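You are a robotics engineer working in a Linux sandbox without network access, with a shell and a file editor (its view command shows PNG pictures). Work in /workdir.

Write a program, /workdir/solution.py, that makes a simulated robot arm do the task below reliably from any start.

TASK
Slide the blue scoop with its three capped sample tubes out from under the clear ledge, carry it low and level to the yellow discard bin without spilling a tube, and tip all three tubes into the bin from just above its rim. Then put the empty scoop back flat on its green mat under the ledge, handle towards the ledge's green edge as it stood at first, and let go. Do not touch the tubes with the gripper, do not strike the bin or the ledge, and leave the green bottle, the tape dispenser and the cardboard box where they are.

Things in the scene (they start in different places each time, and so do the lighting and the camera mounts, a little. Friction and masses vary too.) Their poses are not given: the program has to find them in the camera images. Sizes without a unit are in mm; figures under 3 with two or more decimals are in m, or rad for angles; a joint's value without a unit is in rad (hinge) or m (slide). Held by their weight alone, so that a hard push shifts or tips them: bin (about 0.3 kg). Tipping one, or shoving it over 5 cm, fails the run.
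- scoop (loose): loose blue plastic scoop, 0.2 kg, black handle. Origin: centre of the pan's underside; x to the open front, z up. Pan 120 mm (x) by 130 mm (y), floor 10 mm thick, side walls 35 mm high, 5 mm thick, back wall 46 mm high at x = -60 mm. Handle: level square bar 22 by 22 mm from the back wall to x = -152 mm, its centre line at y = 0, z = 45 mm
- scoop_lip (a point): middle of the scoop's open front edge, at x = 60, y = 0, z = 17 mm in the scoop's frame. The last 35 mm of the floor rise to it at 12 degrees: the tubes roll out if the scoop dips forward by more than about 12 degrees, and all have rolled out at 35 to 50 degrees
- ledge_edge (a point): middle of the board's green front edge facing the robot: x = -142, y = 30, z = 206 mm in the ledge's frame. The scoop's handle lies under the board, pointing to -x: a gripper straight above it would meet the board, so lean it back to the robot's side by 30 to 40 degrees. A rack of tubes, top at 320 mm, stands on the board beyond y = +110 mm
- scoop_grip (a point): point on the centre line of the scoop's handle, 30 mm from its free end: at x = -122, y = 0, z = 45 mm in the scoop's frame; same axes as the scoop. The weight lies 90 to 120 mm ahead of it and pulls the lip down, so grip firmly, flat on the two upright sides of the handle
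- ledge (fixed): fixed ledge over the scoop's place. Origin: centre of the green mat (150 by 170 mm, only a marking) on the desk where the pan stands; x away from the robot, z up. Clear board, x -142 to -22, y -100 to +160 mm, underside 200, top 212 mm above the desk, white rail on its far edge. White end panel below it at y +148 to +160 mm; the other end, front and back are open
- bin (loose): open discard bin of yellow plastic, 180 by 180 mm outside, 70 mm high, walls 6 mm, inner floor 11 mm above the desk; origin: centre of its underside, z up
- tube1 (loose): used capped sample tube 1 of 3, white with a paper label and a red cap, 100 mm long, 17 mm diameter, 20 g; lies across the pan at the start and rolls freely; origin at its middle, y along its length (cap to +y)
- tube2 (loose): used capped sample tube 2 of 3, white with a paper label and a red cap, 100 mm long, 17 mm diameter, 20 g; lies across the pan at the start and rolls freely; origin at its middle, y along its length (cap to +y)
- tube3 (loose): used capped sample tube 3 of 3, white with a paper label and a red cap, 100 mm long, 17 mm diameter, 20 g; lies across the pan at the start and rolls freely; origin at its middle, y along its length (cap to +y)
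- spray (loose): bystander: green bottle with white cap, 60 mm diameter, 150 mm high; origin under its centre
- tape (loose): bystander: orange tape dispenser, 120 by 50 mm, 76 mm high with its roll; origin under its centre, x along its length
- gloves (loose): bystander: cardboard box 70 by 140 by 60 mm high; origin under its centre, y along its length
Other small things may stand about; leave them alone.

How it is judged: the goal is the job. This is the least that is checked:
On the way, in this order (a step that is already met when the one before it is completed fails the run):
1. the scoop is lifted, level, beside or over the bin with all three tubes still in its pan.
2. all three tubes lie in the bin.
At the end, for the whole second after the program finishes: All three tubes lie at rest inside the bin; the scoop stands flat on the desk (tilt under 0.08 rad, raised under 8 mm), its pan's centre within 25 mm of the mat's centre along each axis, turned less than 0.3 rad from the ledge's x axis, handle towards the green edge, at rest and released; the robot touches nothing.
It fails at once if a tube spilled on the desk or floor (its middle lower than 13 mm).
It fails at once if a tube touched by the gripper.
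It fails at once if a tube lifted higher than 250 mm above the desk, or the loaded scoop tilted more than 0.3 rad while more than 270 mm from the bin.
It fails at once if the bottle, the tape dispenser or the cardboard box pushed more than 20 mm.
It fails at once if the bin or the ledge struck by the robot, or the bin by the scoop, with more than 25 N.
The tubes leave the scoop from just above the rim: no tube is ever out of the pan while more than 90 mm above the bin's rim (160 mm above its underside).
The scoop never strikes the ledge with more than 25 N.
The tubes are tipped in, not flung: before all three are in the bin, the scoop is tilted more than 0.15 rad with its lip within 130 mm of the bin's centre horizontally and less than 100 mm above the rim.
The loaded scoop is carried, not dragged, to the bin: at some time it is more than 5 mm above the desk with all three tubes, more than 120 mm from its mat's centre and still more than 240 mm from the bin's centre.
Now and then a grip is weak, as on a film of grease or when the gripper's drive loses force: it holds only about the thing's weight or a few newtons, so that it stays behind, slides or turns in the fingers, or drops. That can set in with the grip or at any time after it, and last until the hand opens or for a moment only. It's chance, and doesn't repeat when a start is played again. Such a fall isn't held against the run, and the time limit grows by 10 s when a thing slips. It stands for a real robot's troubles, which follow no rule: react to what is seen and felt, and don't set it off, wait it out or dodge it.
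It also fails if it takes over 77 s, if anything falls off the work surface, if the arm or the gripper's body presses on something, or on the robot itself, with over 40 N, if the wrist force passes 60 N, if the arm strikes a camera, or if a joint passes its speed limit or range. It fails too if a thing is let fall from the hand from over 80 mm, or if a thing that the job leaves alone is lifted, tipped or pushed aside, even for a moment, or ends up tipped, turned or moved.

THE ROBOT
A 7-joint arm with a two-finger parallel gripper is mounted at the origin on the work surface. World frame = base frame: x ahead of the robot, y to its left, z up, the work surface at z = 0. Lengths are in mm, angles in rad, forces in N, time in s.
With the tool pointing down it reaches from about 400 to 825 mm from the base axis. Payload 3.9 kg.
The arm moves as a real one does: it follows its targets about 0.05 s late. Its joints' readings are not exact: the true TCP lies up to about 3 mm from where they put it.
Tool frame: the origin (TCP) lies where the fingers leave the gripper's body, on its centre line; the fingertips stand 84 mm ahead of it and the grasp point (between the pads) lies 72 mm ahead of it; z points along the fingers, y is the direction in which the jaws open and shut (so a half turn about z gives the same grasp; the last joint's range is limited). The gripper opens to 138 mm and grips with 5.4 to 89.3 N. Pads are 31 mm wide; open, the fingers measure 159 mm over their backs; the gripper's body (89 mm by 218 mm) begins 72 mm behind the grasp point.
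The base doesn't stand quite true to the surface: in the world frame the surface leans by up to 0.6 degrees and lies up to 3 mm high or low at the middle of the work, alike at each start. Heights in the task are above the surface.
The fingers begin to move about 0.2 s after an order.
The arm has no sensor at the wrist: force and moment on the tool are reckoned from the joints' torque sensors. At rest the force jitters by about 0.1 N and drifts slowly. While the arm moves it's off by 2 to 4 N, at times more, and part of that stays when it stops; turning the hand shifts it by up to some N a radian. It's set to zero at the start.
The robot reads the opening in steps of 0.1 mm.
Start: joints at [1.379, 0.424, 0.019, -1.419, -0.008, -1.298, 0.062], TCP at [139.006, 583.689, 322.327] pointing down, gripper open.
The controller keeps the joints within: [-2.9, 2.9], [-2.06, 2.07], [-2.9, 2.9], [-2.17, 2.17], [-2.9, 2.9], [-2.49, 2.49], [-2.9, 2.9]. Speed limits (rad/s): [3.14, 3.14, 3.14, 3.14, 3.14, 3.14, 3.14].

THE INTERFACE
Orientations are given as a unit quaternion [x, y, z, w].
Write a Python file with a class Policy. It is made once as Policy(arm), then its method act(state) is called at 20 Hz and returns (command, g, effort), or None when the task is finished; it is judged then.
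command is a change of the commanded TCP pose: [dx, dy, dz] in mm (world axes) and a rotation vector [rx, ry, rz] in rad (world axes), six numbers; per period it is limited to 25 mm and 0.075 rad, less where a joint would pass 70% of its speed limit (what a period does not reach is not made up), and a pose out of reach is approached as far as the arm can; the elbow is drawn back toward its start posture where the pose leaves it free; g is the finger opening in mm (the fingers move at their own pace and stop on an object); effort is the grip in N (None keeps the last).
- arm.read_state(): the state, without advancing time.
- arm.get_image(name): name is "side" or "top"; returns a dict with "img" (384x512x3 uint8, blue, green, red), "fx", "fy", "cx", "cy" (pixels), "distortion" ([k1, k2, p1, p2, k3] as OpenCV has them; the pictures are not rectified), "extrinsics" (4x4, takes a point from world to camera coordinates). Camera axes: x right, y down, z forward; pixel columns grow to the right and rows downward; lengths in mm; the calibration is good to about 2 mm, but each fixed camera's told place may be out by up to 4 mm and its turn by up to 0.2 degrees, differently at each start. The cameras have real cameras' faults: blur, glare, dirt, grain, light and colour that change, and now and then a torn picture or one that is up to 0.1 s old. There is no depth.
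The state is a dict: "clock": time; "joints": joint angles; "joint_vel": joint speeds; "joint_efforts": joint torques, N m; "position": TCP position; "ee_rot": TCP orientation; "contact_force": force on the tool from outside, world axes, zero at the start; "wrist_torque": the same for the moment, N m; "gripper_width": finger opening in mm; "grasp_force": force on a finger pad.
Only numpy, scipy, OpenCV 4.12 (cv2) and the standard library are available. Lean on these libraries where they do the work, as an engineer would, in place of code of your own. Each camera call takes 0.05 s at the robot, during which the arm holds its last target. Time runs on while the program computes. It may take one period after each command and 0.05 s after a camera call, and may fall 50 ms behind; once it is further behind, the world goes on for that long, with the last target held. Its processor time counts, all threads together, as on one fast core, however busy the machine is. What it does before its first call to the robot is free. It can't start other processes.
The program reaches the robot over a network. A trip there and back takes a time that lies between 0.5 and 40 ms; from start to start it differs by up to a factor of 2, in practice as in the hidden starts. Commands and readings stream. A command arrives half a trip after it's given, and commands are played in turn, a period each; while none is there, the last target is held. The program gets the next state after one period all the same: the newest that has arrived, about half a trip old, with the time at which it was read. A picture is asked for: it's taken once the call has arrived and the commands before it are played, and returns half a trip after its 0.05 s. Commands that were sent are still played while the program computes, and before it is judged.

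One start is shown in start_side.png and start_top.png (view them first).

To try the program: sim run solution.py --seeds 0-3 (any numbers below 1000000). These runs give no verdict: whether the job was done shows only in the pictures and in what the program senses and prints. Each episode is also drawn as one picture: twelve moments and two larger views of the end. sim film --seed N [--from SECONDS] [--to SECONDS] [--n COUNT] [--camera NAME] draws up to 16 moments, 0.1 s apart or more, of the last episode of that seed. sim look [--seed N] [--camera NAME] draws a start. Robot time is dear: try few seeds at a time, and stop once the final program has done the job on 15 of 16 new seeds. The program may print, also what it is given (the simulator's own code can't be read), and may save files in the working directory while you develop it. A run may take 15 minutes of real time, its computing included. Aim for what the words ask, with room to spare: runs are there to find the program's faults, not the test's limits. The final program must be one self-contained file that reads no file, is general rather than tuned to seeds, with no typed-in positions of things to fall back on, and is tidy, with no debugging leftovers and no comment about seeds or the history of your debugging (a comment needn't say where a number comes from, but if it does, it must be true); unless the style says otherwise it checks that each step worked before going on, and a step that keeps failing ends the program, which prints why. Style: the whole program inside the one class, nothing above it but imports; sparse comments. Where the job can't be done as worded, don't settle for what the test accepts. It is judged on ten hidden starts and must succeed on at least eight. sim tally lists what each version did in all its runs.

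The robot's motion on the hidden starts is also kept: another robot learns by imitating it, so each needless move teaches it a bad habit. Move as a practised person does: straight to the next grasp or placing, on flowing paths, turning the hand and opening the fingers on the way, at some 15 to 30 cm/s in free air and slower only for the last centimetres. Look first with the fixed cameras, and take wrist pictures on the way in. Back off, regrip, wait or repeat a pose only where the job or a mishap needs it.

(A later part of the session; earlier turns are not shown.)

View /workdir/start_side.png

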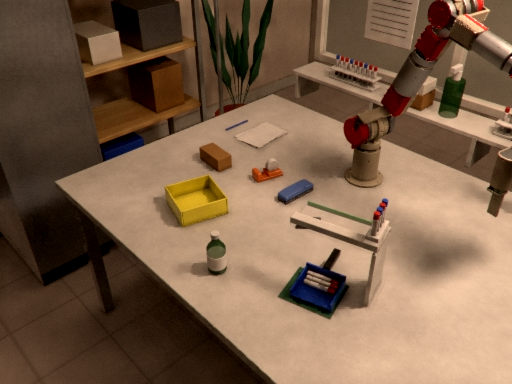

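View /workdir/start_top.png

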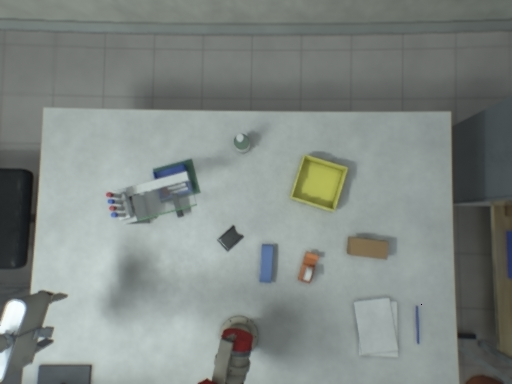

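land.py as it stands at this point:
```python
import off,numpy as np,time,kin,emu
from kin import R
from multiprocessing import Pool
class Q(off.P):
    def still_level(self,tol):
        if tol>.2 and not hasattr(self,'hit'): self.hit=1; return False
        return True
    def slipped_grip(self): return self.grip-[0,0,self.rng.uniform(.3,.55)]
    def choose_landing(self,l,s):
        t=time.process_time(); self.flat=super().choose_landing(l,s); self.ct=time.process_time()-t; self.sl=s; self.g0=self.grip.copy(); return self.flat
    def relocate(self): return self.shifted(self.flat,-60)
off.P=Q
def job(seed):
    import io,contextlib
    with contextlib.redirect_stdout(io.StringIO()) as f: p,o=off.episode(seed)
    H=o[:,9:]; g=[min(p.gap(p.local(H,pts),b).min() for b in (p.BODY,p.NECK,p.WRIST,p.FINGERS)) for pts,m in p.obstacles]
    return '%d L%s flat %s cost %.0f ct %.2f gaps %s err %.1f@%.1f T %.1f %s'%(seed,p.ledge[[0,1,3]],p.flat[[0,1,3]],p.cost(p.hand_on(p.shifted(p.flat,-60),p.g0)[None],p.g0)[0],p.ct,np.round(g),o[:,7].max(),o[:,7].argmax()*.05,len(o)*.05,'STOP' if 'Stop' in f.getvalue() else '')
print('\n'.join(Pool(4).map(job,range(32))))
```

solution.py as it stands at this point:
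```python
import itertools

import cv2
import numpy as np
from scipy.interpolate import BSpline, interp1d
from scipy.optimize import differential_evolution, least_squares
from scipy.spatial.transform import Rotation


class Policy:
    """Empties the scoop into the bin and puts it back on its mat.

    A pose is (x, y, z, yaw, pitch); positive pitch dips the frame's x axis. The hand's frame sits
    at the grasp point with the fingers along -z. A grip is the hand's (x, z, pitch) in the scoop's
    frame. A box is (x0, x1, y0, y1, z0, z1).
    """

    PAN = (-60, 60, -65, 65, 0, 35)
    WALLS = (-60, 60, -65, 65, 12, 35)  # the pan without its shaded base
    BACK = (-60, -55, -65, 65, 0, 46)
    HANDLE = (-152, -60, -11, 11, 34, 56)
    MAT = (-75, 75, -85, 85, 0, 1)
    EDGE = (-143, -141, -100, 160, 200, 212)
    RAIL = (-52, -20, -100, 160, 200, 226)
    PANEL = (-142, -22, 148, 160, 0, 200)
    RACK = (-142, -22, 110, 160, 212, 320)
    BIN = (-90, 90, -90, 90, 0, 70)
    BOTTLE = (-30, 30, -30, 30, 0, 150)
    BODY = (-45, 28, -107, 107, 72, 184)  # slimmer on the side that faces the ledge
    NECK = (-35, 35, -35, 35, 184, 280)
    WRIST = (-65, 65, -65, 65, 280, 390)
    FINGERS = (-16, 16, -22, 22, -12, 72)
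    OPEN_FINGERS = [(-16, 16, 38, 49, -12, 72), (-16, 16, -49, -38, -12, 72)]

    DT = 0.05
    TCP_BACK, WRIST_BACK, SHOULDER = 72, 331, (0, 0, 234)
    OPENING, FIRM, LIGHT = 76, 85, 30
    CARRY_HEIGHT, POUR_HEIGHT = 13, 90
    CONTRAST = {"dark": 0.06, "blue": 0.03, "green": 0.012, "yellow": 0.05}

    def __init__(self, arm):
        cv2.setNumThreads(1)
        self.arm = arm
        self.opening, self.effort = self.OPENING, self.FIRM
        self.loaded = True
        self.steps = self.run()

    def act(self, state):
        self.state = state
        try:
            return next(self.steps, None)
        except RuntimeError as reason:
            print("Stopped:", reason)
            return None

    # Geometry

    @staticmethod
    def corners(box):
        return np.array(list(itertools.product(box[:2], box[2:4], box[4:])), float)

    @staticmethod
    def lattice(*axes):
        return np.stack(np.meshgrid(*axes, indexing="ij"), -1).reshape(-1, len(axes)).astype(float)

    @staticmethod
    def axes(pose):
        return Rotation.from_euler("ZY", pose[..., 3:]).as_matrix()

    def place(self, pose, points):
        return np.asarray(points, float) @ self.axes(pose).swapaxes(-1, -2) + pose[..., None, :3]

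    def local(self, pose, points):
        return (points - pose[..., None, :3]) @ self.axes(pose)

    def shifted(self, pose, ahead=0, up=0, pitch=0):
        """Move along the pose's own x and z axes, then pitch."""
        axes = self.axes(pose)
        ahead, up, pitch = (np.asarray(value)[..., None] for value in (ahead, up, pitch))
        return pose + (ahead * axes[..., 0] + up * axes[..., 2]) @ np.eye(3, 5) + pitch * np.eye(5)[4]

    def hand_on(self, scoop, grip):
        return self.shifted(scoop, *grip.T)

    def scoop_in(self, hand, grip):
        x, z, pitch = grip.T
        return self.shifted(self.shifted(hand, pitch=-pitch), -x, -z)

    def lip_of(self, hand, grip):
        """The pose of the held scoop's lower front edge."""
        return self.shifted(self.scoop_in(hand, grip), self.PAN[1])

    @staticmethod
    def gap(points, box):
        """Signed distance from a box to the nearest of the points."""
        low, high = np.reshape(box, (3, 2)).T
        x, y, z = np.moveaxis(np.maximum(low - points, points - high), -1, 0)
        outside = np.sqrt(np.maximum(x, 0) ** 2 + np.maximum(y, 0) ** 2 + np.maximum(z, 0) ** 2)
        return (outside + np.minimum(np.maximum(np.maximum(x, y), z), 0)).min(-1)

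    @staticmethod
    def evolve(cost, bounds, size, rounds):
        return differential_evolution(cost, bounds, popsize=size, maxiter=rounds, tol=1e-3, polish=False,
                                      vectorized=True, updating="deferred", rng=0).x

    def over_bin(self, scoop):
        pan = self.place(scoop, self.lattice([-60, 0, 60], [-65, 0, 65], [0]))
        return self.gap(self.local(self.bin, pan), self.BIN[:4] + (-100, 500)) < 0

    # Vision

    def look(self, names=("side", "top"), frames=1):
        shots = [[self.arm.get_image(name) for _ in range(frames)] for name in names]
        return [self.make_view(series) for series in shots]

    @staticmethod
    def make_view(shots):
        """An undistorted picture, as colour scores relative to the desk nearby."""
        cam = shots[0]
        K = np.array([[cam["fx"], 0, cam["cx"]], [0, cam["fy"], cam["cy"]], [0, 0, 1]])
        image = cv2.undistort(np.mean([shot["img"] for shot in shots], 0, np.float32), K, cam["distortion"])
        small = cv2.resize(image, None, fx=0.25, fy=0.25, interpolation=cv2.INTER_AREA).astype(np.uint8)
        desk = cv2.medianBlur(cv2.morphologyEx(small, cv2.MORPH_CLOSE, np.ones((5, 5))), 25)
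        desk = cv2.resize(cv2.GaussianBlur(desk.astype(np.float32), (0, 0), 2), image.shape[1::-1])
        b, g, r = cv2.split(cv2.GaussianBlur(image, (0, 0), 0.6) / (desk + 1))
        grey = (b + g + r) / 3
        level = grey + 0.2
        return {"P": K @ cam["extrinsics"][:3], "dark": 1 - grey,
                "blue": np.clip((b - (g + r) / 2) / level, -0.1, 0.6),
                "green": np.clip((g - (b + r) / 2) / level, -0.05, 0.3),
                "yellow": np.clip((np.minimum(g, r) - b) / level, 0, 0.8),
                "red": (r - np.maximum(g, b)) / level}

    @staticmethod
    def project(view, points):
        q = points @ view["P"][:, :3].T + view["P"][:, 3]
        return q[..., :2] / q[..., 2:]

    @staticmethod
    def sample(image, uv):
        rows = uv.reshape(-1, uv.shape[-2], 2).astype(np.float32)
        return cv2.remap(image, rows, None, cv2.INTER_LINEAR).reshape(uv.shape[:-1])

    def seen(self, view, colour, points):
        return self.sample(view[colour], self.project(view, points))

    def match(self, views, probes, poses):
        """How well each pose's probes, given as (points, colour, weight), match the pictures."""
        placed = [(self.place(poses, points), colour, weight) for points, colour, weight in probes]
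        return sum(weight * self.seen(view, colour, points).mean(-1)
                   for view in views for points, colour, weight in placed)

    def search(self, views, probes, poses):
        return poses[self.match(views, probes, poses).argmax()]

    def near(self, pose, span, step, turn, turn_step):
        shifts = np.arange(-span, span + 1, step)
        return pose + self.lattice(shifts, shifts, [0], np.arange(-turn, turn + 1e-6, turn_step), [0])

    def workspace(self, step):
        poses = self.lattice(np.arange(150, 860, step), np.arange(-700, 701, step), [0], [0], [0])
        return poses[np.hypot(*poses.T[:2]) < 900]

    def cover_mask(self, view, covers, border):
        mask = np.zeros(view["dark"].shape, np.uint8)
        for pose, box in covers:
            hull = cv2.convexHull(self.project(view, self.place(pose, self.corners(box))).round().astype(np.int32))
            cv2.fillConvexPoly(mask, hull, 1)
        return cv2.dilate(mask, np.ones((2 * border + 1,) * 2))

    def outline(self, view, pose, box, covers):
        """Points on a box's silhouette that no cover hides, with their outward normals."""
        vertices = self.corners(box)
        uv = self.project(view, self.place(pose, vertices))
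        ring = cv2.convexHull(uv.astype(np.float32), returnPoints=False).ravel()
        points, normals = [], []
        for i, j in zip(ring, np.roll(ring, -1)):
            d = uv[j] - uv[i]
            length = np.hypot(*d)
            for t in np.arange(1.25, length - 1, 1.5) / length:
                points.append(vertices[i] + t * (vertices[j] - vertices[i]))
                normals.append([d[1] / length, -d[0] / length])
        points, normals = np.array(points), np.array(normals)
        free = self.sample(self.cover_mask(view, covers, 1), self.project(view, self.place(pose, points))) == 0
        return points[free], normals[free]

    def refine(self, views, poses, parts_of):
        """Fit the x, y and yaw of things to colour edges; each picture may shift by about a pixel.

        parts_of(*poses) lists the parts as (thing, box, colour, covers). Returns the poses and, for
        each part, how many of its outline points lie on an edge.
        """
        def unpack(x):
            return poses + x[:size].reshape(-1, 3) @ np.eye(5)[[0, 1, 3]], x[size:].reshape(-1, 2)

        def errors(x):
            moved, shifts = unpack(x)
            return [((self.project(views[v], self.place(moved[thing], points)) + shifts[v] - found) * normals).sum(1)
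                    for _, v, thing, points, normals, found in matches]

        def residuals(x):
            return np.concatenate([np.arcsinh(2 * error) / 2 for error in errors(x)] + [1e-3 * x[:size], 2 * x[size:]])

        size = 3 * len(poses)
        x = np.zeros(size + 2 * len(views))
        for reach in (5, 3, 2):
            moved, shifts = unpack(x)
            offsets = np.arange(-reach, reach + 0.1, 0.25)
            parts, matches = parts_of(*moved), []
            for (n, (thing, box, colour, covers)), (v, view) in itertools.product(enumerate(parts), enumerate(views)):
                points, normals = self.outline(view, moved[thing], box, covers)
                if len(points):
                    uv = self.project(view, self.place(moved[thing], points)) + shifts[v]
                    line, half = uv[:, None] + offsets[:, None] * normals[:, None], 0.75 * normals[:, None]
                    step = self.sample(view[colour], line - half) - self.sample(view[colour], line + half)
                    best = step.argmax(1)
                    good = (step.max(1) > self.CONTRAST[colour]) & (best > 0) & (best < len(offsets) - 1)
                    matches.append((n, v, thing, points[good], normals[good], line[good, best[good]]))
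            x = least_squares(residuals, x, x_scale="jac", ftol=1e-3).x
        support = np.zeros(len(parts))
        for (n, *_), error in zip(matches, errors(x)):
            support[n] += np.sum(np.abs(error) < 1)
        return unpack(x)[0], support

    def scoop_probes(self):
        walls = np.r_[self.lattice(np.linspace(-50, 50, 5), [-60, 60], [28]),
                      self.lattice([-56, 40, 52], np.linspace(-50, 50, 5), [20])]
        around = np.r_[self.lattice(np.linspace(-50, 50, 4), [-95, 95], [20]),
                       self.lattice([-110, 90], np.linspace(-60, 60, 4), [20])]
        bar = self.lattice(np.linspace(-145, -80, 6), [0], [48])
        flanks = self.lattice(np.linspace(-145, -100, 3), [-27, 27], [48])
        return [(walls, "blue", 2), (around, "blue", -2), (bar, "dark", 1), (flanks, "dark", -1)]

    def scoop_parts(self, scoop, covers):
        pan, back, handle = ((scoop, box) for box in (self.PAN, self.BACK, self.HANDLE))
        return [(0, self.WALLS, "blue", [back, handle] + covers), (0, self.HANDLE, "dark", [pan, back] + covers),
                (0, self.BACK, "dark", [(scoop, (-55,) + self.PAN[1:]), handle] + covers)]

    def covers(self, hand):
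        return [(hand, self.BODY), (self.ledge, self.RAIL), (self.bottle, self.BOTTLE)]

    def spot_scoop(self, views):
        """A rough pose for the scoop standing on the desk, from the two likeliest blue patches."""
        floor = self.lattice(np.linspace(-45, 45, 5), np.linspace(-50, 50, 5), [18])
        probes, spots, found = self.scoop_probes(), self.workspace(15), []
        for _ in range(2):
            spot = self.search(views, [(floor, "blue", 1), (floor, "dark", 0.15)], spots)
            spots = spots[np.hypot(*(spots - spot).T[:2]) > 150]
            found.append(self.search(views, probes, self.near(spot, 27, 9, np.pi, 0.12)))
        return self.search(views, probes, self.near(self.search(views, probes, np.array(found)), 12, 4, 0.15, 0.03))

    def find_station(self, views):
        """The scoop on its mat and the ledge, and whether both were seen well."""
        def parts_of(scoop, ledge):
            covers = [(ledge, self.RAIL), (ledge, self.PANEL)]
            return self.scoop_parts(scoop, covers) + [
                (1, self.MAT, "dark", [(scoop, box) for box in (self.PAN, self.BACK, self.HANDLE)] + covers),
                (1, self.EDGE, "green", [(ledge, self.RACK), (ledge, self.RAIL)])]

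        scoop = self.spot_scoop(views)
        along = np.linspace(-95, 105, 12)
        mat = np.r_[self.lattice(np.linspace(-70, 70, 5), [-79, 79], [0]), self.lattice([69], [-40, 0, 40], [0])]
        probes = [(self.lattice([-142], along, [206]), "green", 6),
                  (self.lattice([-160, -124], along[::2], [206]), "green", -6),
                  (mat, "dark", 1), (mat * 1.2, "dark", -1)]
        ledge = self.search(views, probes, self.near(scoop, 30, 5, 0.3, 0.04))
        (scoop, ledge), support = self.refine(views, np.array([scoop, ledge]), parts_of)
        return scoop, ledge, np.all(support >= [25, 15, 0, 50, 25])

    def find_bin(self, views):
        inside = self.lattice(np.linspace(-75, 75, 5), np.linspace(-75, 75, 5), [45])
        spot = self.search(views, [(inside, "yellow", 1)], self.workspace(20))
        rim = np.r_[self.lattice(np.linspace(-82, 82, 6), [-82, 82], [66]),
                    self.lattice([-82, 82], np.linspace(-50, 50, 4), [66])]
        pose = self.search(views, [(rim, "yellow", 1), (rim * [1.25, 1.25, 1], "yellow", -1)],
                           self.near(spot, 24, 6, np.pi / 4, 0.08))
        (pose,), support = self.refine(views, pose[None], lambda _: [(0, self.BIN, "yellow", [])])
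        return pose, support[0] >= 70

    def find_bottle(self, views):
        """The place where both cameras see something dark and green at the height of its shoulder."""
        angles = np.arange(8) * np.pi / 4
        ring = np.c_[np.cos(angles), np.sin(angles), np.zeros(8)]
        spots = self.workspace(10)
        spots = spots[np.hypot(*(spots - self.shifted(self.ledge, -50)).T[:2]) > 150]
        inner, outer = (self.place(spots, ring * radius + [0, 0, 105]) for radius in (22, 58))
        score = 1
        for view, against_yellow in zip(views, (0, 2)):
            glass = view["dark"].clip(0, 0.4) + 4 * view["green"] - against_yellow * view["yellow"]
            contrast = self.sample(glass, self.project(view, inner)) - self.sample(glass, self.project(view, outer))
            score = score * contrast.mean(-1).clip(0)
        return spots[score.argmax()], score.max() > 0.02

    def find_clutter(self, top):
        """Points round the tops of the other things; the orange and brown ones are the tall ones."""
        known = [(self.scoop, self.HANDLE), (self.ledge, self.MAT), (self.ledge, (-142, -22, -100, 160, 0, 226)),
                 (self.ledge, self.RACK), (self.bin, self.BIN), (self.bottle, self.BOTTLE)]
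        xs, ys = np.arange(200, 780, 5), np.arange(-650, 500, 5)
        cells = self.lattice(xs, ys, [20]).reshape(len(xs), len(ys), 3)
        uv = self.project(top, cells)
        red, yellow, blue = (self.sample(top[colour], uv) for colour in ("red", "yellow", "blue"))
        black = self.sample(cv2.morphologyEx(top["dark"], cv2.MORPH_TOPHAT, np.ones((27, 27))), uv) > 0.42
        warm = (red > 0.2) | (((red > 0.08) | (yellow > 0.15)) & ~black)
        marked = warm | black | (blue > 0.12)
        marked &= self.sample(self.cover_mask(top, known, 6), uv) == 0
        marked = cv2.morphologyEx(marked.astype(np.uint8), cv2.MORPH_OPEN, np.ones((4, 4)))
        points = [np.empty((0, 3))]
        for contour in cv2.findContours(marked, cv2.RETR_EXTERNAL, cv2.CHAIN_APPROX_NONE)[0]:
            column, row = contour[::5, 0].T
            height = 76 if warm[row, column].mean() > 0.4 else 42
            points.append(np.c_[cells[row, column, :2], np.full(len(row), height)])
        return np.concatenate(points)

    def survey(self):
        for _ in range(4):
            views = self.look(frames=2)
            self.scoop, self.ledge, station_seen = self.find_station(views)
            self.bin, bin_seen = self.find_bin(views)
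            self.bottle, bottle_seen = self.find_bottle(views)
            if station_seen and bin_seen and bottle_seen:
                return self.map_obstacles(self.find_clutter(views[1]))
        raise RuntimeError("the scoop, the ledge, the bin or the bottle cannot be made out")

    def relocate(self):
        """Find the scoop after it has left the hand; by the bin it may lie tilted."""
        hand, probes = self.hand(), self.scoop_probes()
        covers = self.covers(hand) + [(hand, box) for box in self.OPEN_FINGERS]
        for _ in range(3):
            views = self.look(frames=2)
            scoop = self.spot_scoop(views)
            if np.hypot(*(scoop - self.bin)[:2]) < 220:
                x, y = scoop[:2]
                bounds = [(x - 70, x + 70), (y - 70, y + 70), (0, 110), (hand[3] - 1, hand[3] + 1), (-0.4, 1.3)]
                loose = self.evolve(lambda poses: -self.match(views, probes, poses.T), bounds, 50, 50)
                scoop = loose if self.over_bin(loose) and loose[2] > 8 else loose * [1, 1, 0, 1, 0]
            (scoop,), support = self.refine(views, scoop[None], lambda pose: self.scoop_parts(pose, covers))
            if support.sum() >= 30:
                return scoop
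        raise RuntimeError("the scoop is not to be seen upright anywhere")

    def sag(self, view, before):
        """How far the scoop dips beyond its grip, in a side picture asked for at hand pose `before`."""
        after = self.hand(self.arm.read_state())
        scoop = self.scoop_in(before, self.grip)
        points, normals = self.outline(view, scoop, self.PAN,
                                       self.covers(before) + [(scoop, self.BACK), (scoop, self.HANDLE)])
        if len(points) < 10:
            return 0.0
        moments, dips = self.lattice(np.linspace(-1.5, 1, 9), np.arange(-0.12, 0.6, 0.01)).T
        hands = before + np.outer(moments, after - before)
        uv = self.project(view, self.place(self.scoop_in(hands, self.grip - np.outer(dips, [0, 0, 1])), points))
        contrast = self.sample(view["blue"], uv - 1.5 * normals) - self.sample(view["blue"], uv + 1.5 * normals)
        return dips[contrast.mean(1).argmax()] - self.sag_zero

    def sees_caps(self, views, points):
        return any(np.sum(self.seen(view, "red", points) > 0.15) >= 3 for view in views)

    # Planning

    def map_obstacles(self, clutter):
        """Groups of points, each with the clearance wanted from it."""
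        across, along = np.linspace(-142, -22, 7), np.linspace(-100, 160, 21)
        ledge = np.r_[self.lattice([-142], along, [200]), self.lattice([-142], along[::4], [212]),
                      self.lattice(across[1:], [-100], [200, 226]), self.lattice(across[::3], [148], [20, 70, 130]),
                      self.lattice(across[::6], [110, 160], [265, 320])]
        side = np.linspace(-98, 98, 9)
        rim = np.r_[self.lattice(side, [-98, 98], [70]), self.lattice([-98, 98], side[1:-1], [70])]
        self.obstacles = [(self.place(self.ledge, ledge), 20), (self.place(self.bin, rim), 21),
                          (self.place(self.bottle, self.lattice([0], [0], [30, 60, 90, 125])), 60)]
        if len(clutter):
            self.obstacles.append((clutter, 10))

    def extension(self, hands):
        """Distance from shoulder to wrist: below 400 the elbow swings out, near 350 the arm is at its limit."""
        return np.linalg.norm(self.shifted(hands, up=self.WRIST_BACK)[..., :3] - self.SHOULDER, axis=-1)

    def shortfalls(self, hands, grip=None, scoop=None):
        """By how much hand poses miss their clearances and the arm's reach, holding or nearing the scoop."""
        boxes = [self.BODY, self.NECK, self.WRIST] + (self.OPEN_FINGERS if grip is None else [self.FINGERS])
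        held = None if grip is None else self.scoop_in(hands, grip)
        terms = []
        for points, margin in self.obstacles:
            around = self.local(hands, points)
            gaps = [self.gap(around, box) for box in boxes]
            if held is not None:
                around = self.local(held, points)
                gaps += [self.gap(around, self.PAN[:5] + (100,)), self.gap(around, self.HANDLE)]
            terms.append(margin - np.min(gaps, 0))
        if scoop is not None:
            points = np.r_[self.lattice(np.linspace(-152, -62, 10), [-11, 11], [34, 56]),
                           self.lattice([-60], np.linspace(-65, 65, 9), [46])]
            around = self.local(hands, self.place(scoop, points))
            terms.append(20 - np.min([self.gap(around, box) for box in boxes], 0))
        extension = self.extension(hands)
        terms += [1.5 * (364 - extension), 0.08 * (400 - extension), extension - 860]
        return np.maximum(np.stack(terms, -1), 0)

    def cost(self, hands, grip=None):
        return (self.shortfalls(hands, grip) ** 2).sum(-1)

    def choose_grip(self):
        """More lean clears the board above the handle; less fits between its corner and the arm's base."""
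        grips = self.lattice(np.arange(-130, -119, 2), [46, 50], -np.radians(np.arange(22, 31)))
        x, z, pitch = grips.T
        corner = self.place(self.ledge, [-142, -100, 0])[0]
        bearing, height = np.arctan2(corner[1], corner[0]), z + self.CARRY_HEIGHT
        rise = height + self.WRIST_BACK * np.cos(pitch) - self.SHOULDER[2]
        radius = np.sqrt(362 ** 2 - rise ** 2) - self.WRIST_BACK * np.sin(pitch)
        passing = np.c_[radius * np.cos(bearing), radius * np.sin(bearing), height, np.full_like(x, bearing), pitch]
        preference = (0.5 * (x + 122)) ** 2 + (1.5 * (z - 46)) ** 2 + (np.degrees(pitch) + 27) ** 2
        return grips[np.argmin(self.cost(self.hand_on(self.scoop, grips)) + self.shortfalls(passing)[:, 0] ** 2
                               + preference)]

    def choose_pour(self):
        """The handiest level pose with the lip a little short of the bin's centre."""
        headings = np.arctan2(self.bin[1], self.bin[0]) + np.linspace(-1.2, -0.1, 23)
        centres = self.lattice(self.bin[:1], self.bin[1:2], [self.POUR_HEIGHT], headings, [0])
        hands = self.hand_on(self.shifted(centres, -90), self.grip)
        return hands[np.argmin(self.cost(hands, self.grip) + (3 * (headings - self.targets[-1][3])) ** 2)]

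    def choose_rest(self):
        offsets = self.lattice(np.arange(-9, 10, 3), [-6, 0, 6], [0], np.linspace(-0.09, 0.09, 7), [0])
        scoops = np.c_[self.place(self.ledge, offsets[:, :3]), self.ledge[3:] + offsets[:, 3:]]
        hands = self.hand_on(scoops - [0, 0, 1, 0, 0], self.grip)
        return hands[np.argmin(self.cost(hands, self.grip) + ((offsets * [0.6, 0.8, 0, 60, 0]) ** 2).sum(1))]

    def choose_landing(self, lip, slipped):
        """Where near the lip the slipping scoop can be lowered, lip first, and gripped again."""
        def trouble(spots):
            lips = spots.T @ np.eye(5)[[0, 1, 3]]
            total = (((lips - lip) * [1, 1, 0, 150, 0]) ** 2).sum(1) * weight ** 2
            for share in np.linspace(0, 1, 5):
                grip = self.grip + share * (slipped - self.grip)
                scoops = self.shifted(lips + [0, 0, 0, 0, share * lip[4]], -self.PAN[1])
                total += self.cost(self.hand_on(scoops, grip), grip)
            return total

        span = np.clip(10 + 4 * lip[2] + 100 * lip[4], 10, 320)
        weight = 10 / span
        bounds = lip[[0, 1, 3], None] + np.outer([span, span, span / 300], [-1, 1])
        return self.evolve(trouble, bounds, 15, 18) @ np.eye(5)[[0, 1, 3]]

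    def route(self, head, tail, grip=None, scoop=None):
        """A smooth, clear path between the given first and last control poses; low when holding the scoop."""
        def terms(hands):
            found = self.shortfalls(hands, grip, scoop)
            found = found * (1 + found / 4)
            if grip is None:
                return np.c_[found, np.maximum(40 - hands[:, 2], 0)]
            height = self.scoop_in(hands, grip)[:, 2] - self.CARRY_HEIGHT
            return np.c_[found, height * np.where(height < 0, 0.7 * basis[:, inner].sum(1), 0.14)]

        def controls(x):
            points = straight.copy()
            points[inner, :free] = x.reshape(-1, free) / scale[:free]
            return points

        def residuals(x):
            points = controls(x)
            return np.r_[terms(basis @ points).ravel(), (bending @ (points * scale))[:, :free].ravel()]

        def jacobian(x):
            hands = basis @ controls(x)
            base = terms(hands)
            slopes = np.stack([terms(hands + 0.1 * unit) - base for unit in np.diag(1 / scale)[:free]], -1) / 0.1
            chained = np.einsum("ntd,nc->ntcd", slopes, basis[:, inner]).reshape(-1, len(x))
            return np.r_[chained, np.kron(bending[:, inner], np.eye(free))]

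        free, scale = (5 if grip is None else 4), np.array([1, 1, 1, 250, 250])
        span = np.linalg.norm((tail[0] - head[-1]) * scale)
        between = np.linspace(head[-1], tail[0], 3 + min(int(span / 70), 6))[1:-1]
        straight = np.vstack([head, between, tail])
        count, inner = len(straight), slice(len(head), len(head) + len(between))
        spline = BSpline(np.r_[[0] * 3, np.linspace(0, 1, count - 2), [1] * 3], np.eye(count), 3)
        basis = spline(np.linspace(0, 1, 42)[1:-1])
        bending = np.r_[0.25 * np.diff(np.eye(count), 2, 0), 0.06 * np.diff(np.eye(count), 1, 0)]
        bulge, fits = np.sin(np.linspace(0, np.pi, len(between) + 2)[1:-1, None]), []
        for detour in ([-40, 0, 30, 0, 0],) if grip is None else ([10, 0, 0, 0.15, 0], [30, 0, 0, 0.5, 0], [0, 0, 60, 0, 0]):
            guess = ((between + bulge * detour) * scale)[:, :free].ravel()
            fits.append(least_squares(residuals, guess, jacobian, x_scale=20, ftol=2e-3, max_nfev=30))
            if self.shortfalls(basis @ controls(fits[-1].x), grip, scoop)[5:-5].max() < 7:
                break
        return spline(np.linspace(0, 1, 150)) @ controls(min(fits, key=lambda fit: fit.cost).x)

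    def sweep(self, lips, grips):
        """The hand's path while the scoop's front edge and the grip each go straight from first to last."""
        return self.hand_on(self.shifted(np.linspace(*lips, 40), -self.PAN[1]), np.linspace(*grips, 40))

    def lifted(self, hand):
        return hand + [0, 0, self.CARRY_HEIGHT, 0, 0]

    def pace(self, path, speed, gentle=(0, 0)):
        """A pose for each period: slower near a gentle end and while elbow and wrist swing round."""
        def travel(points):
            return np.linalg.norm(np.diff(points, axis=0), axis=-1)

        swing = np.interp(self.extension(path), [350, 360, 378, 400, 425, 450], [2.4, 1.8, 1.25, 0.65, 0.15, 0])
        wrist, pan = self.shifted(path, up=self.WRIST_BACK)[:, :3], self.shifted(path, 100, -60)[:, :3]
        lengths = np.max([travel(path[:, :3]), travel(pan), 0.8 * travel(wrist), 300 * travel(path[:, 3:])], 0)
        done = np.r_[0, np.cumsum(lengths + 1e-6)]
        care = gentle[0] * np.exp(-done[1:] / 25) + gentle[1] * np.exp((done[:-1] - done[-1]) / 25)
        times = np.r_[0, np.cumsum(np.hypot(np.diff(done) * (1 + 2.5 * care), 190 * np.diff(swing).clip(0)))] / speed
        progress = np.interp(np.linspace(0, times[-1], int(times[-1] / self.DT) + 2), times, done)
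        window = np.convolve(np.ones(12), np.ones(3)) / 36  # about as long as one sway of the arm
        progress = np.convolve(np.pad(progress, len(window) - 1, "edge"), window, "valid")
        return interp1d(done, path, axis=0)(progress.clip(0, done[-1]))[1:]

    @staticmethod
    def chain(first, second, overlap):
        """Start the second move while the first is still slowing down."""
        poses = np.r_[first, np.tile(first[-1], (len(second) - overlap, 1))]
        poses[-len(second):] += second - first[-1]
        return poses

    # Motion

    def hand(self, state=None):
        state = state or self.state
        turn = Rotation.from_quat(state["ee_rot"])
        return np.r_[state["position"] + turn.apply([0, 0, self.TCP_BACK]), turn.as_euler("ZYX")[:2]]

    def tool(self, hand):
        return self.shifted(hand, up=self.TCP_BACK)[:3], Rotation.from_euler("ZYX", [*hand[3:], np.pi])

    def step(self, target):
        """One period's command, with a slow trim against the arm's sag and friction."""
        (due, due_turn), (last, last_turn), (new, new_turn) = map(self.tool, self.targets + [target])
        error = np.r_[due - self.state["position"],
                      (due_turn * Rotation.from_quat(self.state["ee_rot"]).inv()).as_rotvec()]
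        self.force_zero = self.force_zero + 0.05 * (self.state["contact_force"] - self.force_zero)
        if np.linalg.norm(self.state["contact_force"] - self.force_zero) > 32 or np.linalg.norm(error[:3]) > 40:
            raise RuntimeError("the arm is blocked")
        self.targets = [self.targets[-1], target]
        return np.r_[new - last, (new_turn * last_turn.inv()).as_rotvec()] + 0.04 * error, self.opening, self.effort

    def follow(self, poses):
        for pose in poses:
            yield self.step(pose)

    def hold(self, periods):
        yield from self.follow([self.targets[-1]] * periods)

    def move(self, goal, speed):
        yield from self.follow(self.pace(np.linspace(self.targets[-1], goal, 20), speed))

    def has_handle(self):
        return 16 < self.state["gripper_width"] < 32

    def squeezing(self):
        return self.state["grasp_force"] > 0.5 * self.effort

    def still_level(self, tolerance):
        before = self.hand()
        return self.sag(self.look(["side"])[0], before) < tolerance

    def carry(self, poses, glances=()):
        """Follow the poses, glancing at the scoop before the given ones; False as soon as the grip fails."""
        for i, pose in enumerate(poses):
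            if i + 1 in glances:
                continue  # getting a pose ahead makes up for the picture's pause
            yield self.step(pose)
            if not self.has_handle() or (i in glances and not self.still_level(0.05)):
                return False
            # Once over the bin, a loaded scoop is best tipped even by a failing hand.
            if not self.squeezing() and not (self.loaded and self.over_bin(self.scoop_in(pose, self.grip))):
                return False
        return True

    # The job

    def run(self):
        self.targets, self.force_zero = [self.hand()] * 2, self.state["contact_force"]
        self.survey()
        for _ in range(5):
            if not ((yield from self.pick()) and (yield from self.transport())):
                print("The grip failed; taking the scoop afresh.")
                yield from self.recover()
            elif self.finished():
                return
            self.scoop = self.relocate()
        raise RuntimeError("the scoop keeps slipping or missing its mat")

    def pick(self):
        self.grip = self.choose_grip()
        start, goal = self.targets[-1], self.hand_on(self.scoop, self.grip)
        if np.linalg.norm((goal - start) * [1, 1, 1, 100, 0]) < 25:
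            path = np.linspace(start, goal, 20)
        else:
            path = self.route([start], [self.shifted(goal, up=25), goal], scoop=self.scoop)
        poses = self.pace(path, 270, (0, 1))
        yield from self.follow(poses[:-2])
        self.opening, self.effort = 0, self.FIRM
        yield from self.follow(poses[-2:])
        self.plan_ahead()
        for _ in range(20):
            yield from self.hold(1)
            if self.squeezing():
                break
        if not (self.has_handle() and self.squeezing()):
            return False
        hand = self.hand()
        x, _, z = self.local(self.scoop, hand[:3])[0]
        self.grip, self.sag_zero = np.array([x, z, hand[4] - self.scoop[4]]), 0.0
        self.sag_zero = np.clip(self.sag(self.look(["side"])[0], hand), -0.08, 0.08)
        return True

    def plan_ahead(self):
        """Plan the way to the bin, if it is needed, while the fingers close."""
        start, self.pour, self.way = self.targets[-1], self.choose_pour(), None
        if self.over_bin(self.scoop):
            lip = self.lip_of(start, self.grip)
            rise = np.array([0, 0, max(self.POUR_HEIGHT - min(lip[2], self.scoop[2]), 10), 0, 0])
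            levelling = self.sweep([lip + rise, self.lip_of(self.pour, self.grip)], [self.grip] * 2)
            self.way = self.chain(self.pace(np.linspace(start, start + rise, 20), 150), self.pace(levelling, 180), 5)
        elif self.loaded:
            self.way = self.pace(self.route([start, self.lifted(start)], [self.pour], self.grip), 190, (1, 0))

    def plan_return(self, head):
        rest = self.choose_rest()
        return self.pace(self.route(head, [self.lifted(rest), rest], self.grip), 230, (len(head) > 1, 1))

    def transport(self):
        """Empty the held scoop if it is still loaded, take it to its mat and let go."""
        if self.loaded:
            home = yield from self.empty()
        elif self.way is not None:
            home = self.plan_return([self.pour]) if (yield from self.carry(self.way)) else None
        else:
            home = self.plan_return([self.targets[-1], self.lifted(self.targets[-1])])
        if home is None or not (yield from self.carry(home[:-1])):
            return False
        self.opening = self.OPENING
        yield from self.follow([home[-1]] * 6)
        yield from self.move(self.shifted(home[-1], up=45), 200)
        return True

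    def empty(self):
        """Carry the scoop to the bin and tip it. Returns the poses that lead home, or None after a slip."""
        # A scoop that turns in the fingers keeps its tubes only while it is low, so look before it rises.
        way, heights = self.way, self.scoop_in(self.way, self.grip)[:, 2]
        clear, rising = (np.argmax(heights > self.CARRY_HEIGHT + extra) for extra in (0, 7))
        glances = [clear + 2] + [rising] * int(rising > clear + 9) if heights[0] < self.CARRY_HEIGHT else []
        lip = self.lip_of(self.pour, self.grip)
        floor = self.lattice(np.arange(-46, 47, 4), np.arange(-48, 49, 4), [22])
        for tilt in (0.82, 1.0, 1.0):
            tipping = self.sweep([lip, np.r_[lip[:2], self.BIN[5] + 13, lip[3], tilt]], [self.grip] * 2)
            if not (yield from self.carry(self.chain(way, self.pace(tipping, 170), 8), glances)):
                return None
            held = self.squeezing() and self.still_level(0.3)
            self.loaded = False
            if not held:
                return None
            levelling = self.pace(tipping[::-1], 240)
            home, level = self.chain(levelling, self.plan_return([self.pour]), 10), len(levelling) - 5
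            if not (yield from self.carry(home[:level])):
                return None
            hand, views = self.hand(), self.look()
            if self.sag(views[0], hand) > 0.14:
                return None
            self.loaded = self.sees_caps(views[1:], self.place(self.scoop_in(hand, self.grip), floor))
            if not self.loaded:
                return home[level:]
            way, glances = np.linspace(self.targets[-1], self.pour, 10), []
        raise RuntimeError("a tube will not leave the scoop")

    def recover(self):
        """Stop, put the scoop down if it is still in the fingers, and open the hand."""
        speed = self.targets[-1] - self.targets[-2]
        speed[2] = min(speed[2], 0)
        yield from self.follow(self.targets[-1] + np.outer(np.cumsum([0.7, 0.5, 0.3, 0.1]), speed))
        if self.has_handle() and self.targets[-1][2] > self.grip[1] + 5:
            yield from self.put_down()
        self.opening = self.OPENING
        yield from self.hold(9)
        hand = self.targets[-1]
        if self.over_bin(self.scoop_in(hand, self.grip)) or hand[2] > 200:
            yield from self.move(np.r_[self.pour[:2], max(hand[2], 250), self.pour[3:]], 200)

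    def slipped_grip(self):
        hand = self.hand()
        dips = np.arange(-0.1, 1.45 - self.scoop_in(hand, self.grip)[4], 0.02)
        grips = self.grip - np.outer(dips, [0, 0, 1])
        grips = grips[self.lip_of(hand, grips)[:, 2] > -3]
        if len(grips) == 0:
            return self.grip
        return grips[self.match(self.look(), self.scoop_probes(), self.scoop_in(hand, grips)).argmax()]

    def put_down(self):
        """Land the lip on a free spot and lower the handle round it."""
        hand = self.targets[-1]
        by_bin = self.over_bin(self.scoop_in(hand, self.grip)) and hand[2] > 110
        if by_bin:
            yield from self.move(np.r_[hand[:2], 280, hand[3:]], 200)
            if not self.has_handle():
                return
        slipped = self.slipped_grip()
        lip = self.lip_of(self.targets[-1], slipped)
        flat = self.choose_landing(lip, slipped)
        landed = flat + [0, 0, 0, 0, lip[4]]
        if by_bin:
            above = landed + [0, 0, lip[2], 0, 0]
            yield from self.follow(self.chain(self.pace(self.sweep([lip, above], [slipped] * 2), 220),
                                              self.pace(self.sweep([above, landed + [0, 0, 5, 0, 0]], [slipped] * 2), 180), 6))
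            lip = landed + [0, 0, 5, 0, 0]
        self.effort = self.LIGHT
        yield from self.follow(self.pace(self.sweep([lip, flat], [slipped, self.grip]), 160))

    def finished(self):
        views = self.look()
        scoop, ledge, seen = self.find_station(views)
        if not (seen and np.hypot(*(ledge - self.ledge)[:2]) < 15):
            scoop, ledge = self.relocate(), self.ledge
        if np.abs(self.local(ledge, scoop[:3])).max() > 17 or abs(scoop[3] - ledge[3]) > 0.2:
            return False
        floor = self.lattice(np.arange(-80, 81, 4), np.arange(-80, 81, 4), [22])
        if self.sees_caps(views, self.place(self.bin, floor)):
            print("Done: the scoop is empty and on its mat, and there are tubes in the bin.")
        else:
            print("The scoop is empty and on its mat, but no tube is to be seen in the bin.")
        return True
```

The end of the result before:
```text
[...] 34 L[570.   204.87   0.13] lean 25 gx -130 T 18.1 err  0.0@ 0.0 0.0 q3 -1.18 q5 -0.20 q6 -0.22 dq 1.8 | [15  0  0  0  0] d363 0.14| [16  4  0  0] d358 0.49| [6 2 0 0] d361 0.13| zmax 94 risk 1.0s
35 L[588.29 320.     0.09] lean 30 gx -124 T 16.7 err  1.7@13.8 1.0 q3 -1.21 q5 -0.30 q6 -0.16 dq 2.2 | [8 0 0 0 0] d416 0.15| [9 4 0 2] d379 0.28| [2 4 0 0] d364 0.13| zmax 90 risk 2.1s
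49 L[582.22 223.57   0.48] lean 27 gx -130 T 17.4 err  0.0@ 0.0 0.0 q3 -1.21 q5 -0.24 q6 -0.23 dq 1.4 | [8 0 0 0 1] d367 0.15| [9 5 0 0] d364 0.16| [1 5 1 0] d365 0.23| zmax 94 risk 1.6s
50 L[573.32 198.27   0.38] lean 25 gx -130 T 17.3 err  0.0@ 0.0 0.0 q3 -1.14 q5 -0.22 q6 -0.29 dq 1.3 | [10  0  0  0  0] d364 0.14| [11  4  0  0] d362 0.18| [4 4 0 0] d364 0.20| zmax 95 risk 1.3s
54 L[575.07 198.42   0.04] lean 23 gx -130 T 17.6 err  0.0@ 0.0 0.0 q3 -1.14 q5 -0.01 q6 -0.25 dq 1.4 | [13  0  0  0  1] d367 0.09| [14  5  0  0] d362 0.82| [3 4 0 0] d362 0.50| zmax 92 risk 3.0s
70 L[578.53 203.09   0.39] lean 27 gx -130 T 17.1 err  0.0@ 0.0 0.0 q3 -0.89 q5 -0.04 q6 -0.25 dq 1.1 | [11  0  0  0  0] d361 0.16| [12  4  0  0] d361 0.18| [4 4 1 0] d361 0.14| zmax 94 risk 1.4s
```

```bash
cd /workdir; python3 - <<'E'
s=open('solution.py').read()
def rep(a,b):
    global s
    assert a in s,a
    s=s.replace(a,b)
rep('''        span = np.clip(10 + 4 * lip[2] + 100 * lip[4], 10, 320)
        weight = 10 / span
        bounds = lip[[0, 1, 3], None] + np.outer([span, span, span / 300], [-1, 1])
''','''        span = np.clip(10 + lip[2] + 200 * lip[4], 10, 120)
        weight = 5 / span
        bounds = lip[[0, 1, 3], None] + np.outer([span, span, span / 200], [-1, 1])
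''')
rep('''        flat = self.choose_landing(lip, slipped)
''','''        between = np.r_[self.shifted((self.bin + self.ledge) / 2 * [1, 1, 0, 0, 0], 50)[:2], lip[2], 0, lip[4]]
        flat = self.choose_landing(between if by_bin else lip, slipped)
''')
rep("self.evolve(trouble, bounds, 15, 18)","self.evolve(trouble, bounds, 12, 16)")
open('solution.py','w').write(s)
E
OMP_NUM_THREADS=1 python3 land.py
```

```text
0 L[627.1  311.52   0.2 ] flat [639.76 -52.22   0.48] cost 0 ct 0.17 gaps [ 16.  66. 150.  35.] err 0.0@0.0 T 23.2 
1 L[570.28 233.94   0.43] flat [659.26 -62.22   0.33] cost 0 ct 0.16 gaps [ 10.  53. 189.  33.] err 0.0@0.0 T 23.7 
2 L[595.23 319.76   0.2 ] flat [609.35 -61.31   0.49] cost 1 ct 0.16 gaps [ 16.  39. 172.  36.] err 0.0@0.0 T 23.9 
3 L[573.22 285.05   0.05] flat [614.83 -63.65   0.45] cost 1 ct 0.16 gaps [ 15.  60. 155.  34.] err 0.0@0.0 T 24.8 
4 L[622.81 319.9    0.39] flat [637.99 -45.76   0.47] cost 0 ct 0.16 gaps [ 17.  56. 168.  36.] err 0.0@0.0 T 23.5 
5 L[622.3  198.45   0.48] flat [622.57 -42.68   0.47] cost 0 ct 0.16 gaps [ 18.  64. 158.  40.] err 0.0@0.0 T 21.7 
6 L[618.56 257.73   0.43] flat [599.07  -9.95   0.56] cost 6 ct 0.16 gaps [ 15.  31. 187.  35.] err 0.0@0.0 T 23.6 
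7 L[586.28 316.54   0.06] flat [633.21  21.34   0.53] cost 0 ct 0.16 gaps [ 18.  41. 150.  41.] err 0.0@0.0 T 23.6 
8 L[574.33 308.72   0.31] flat [656.32 -34.7    0.35] cost 1 ct 0.16 gaps [ 19.  73. 180.  50.] err 0.0@0.0 T 22.7 
9 L[629.5  237.79   0.04] flat [650.79 -68.15   0.39] cost 0 ct 0.16 gaps [ 16.  24. 171.  36.] err 0.0@0.0 T 23.6 
10 L[631.22 319.09   0.47] flat [652.07  61.07   0.53] cost 0 ct 0.16 gaps [ 18. 109. 125.  41.] err 0.0@0.0 T 23.2 
11 L[571.26 319.98   0.04] flat [637.36 -14.81   0.43] cost 2 ct 0.16 gaps [ 18.  22. 173.  42.] err 0.0@0.0 T 24.0 
12 L[571.36 263.73   0.38] flat [620.96 -81.01   0.45] cost 0 ct 0.16 gaps [ 14.  45. 174.  37.] err 0.0@0.0 T 23.6 
13 L[629.65 198.09   0.48] flat [623.83 -44.54   0.48] cost 0 ct 0.16 gaps [ 20.  65. 178.  40.] err 0.0@0.0 T 21.6 
14 L[626.76 272.42   0.28] flat [682.6  -84.02  -0.38] cost 0 ct 0.16 gaps [ 19. 108. 118.  25.] err 0.0@0.0 T 22.5 
15 L[593.89 319.64   0.47] flat [641.02  52.81   0.59] cost 1 ct 0.16 gaps [ 17.  46. 135.  37.] err 0.0@0.0 T 23.2 
16 L[612.58 200.84   0.48] flat [627.91 -56.42   0.42] cost 0 ct 0.16 gaps [ 18.  64. 156.  40.] err 0.0@0.0 T 21.9 
17 L[631.46 291.49   0.11] flat [668.45  76.47   0.43] cost 1 ct 0.16 gaps [ 15.  30. 121.  35.] err 0.0@0.0 T 22.7 
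18 L[579.79 316.4    0.29] flat [654.09 -21.84   0.46] cost 0 ct 0.16 gaps [ 16.  58. 174.  40.] err 0.0@0.0 T 23.2 
19 L[575.88 318.42   0.08] flat [616.01 -37.73   0.51] cost 1 ct 0.16 gaps [ 17.  47. 159.  37.] err 0.0@0.0 T 24.1 
20 L[582.02 199.87   0.48] flat [652.08 -81.57   0.23] cost 1 ct 0.16 gaps [ 16. 107. 169.  22.] err 0.0@0.0 T 22.2 
21 L[611.78 319.68   0.47] flat [692.19  80.46   0.35] cost 0 ct 0.16 gaps [ 20.  72. 127.  48.] err 0.0@0.0 T 22.1 
22 L[622.74 198.4    0.04] flat [ 703.99 -102.48    0.05] cost 2 ct 0.16 gaps [ 15.  90. 129.  54.] err 3.4@5.5 T 23.4 
23 L[604.47 269.64   0.18] flat [607.31 -54.67   0.51] cost 0 ct 0.16 gaps [ 18.  48. 169.  40.] err 0.2@4.5 T 23.0 
24 L[592.2  269.91   0.26] flat [648.43 -42.66   0.42] cost 1 ct 0.16 gaps [ 16.  65. 161.  37.] err 0.0@0.0 T 22.9 
25 L[632.   219.99   0.04] flat [ 694.32 -106.22   -0.3 ] cost 1 ct 0.16 gaps [ 17. 109. 126.  39.] err 0.0@0.0 T 22.5 
26 L[625.33 198.15   0.37] flat [717.13 -87.67   0.02] cost 1 ct 0.16 gaps [ 17.  67. 123.  51.] err 0.0@0.0 T 22.9 
27 L[626.26 204.95   0.04] flat [617.64 -47.08   0.44] cost 2 ct 0.16 gaps [ 17.  68. 151.  40.] err 0.0@0.0 T 22.7 
28 L[631.99 198.56   0.15] flat [589.45   6.54   0.6 ] cost 3 ct 0.16 gaps [ 18.  40. 152.  39.] err 0.0@0.0 T 22.8 
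29 L[570.08 304.4    0.48] flat [627.21  -4.69   0.56] cost 0 ct 0.16 gaps [ 17.  59. 163.  38.] err 0.0@0.0 T 22.4 
30 L[579.49 198.6    0.46] flat [602.43 -60.11   0.41] cost 3 ct 0.16 gaps [ 16.  71. 174.  14.] err 0.0@0.0 T 22.2 
31 L[631.96 287.41   0.48] flat [649.17 -66.52   0.31] cost 1 ct 0.16 gaps [ 19.  81. 160.  42.] err 0.0@0.0 T 22.4
```

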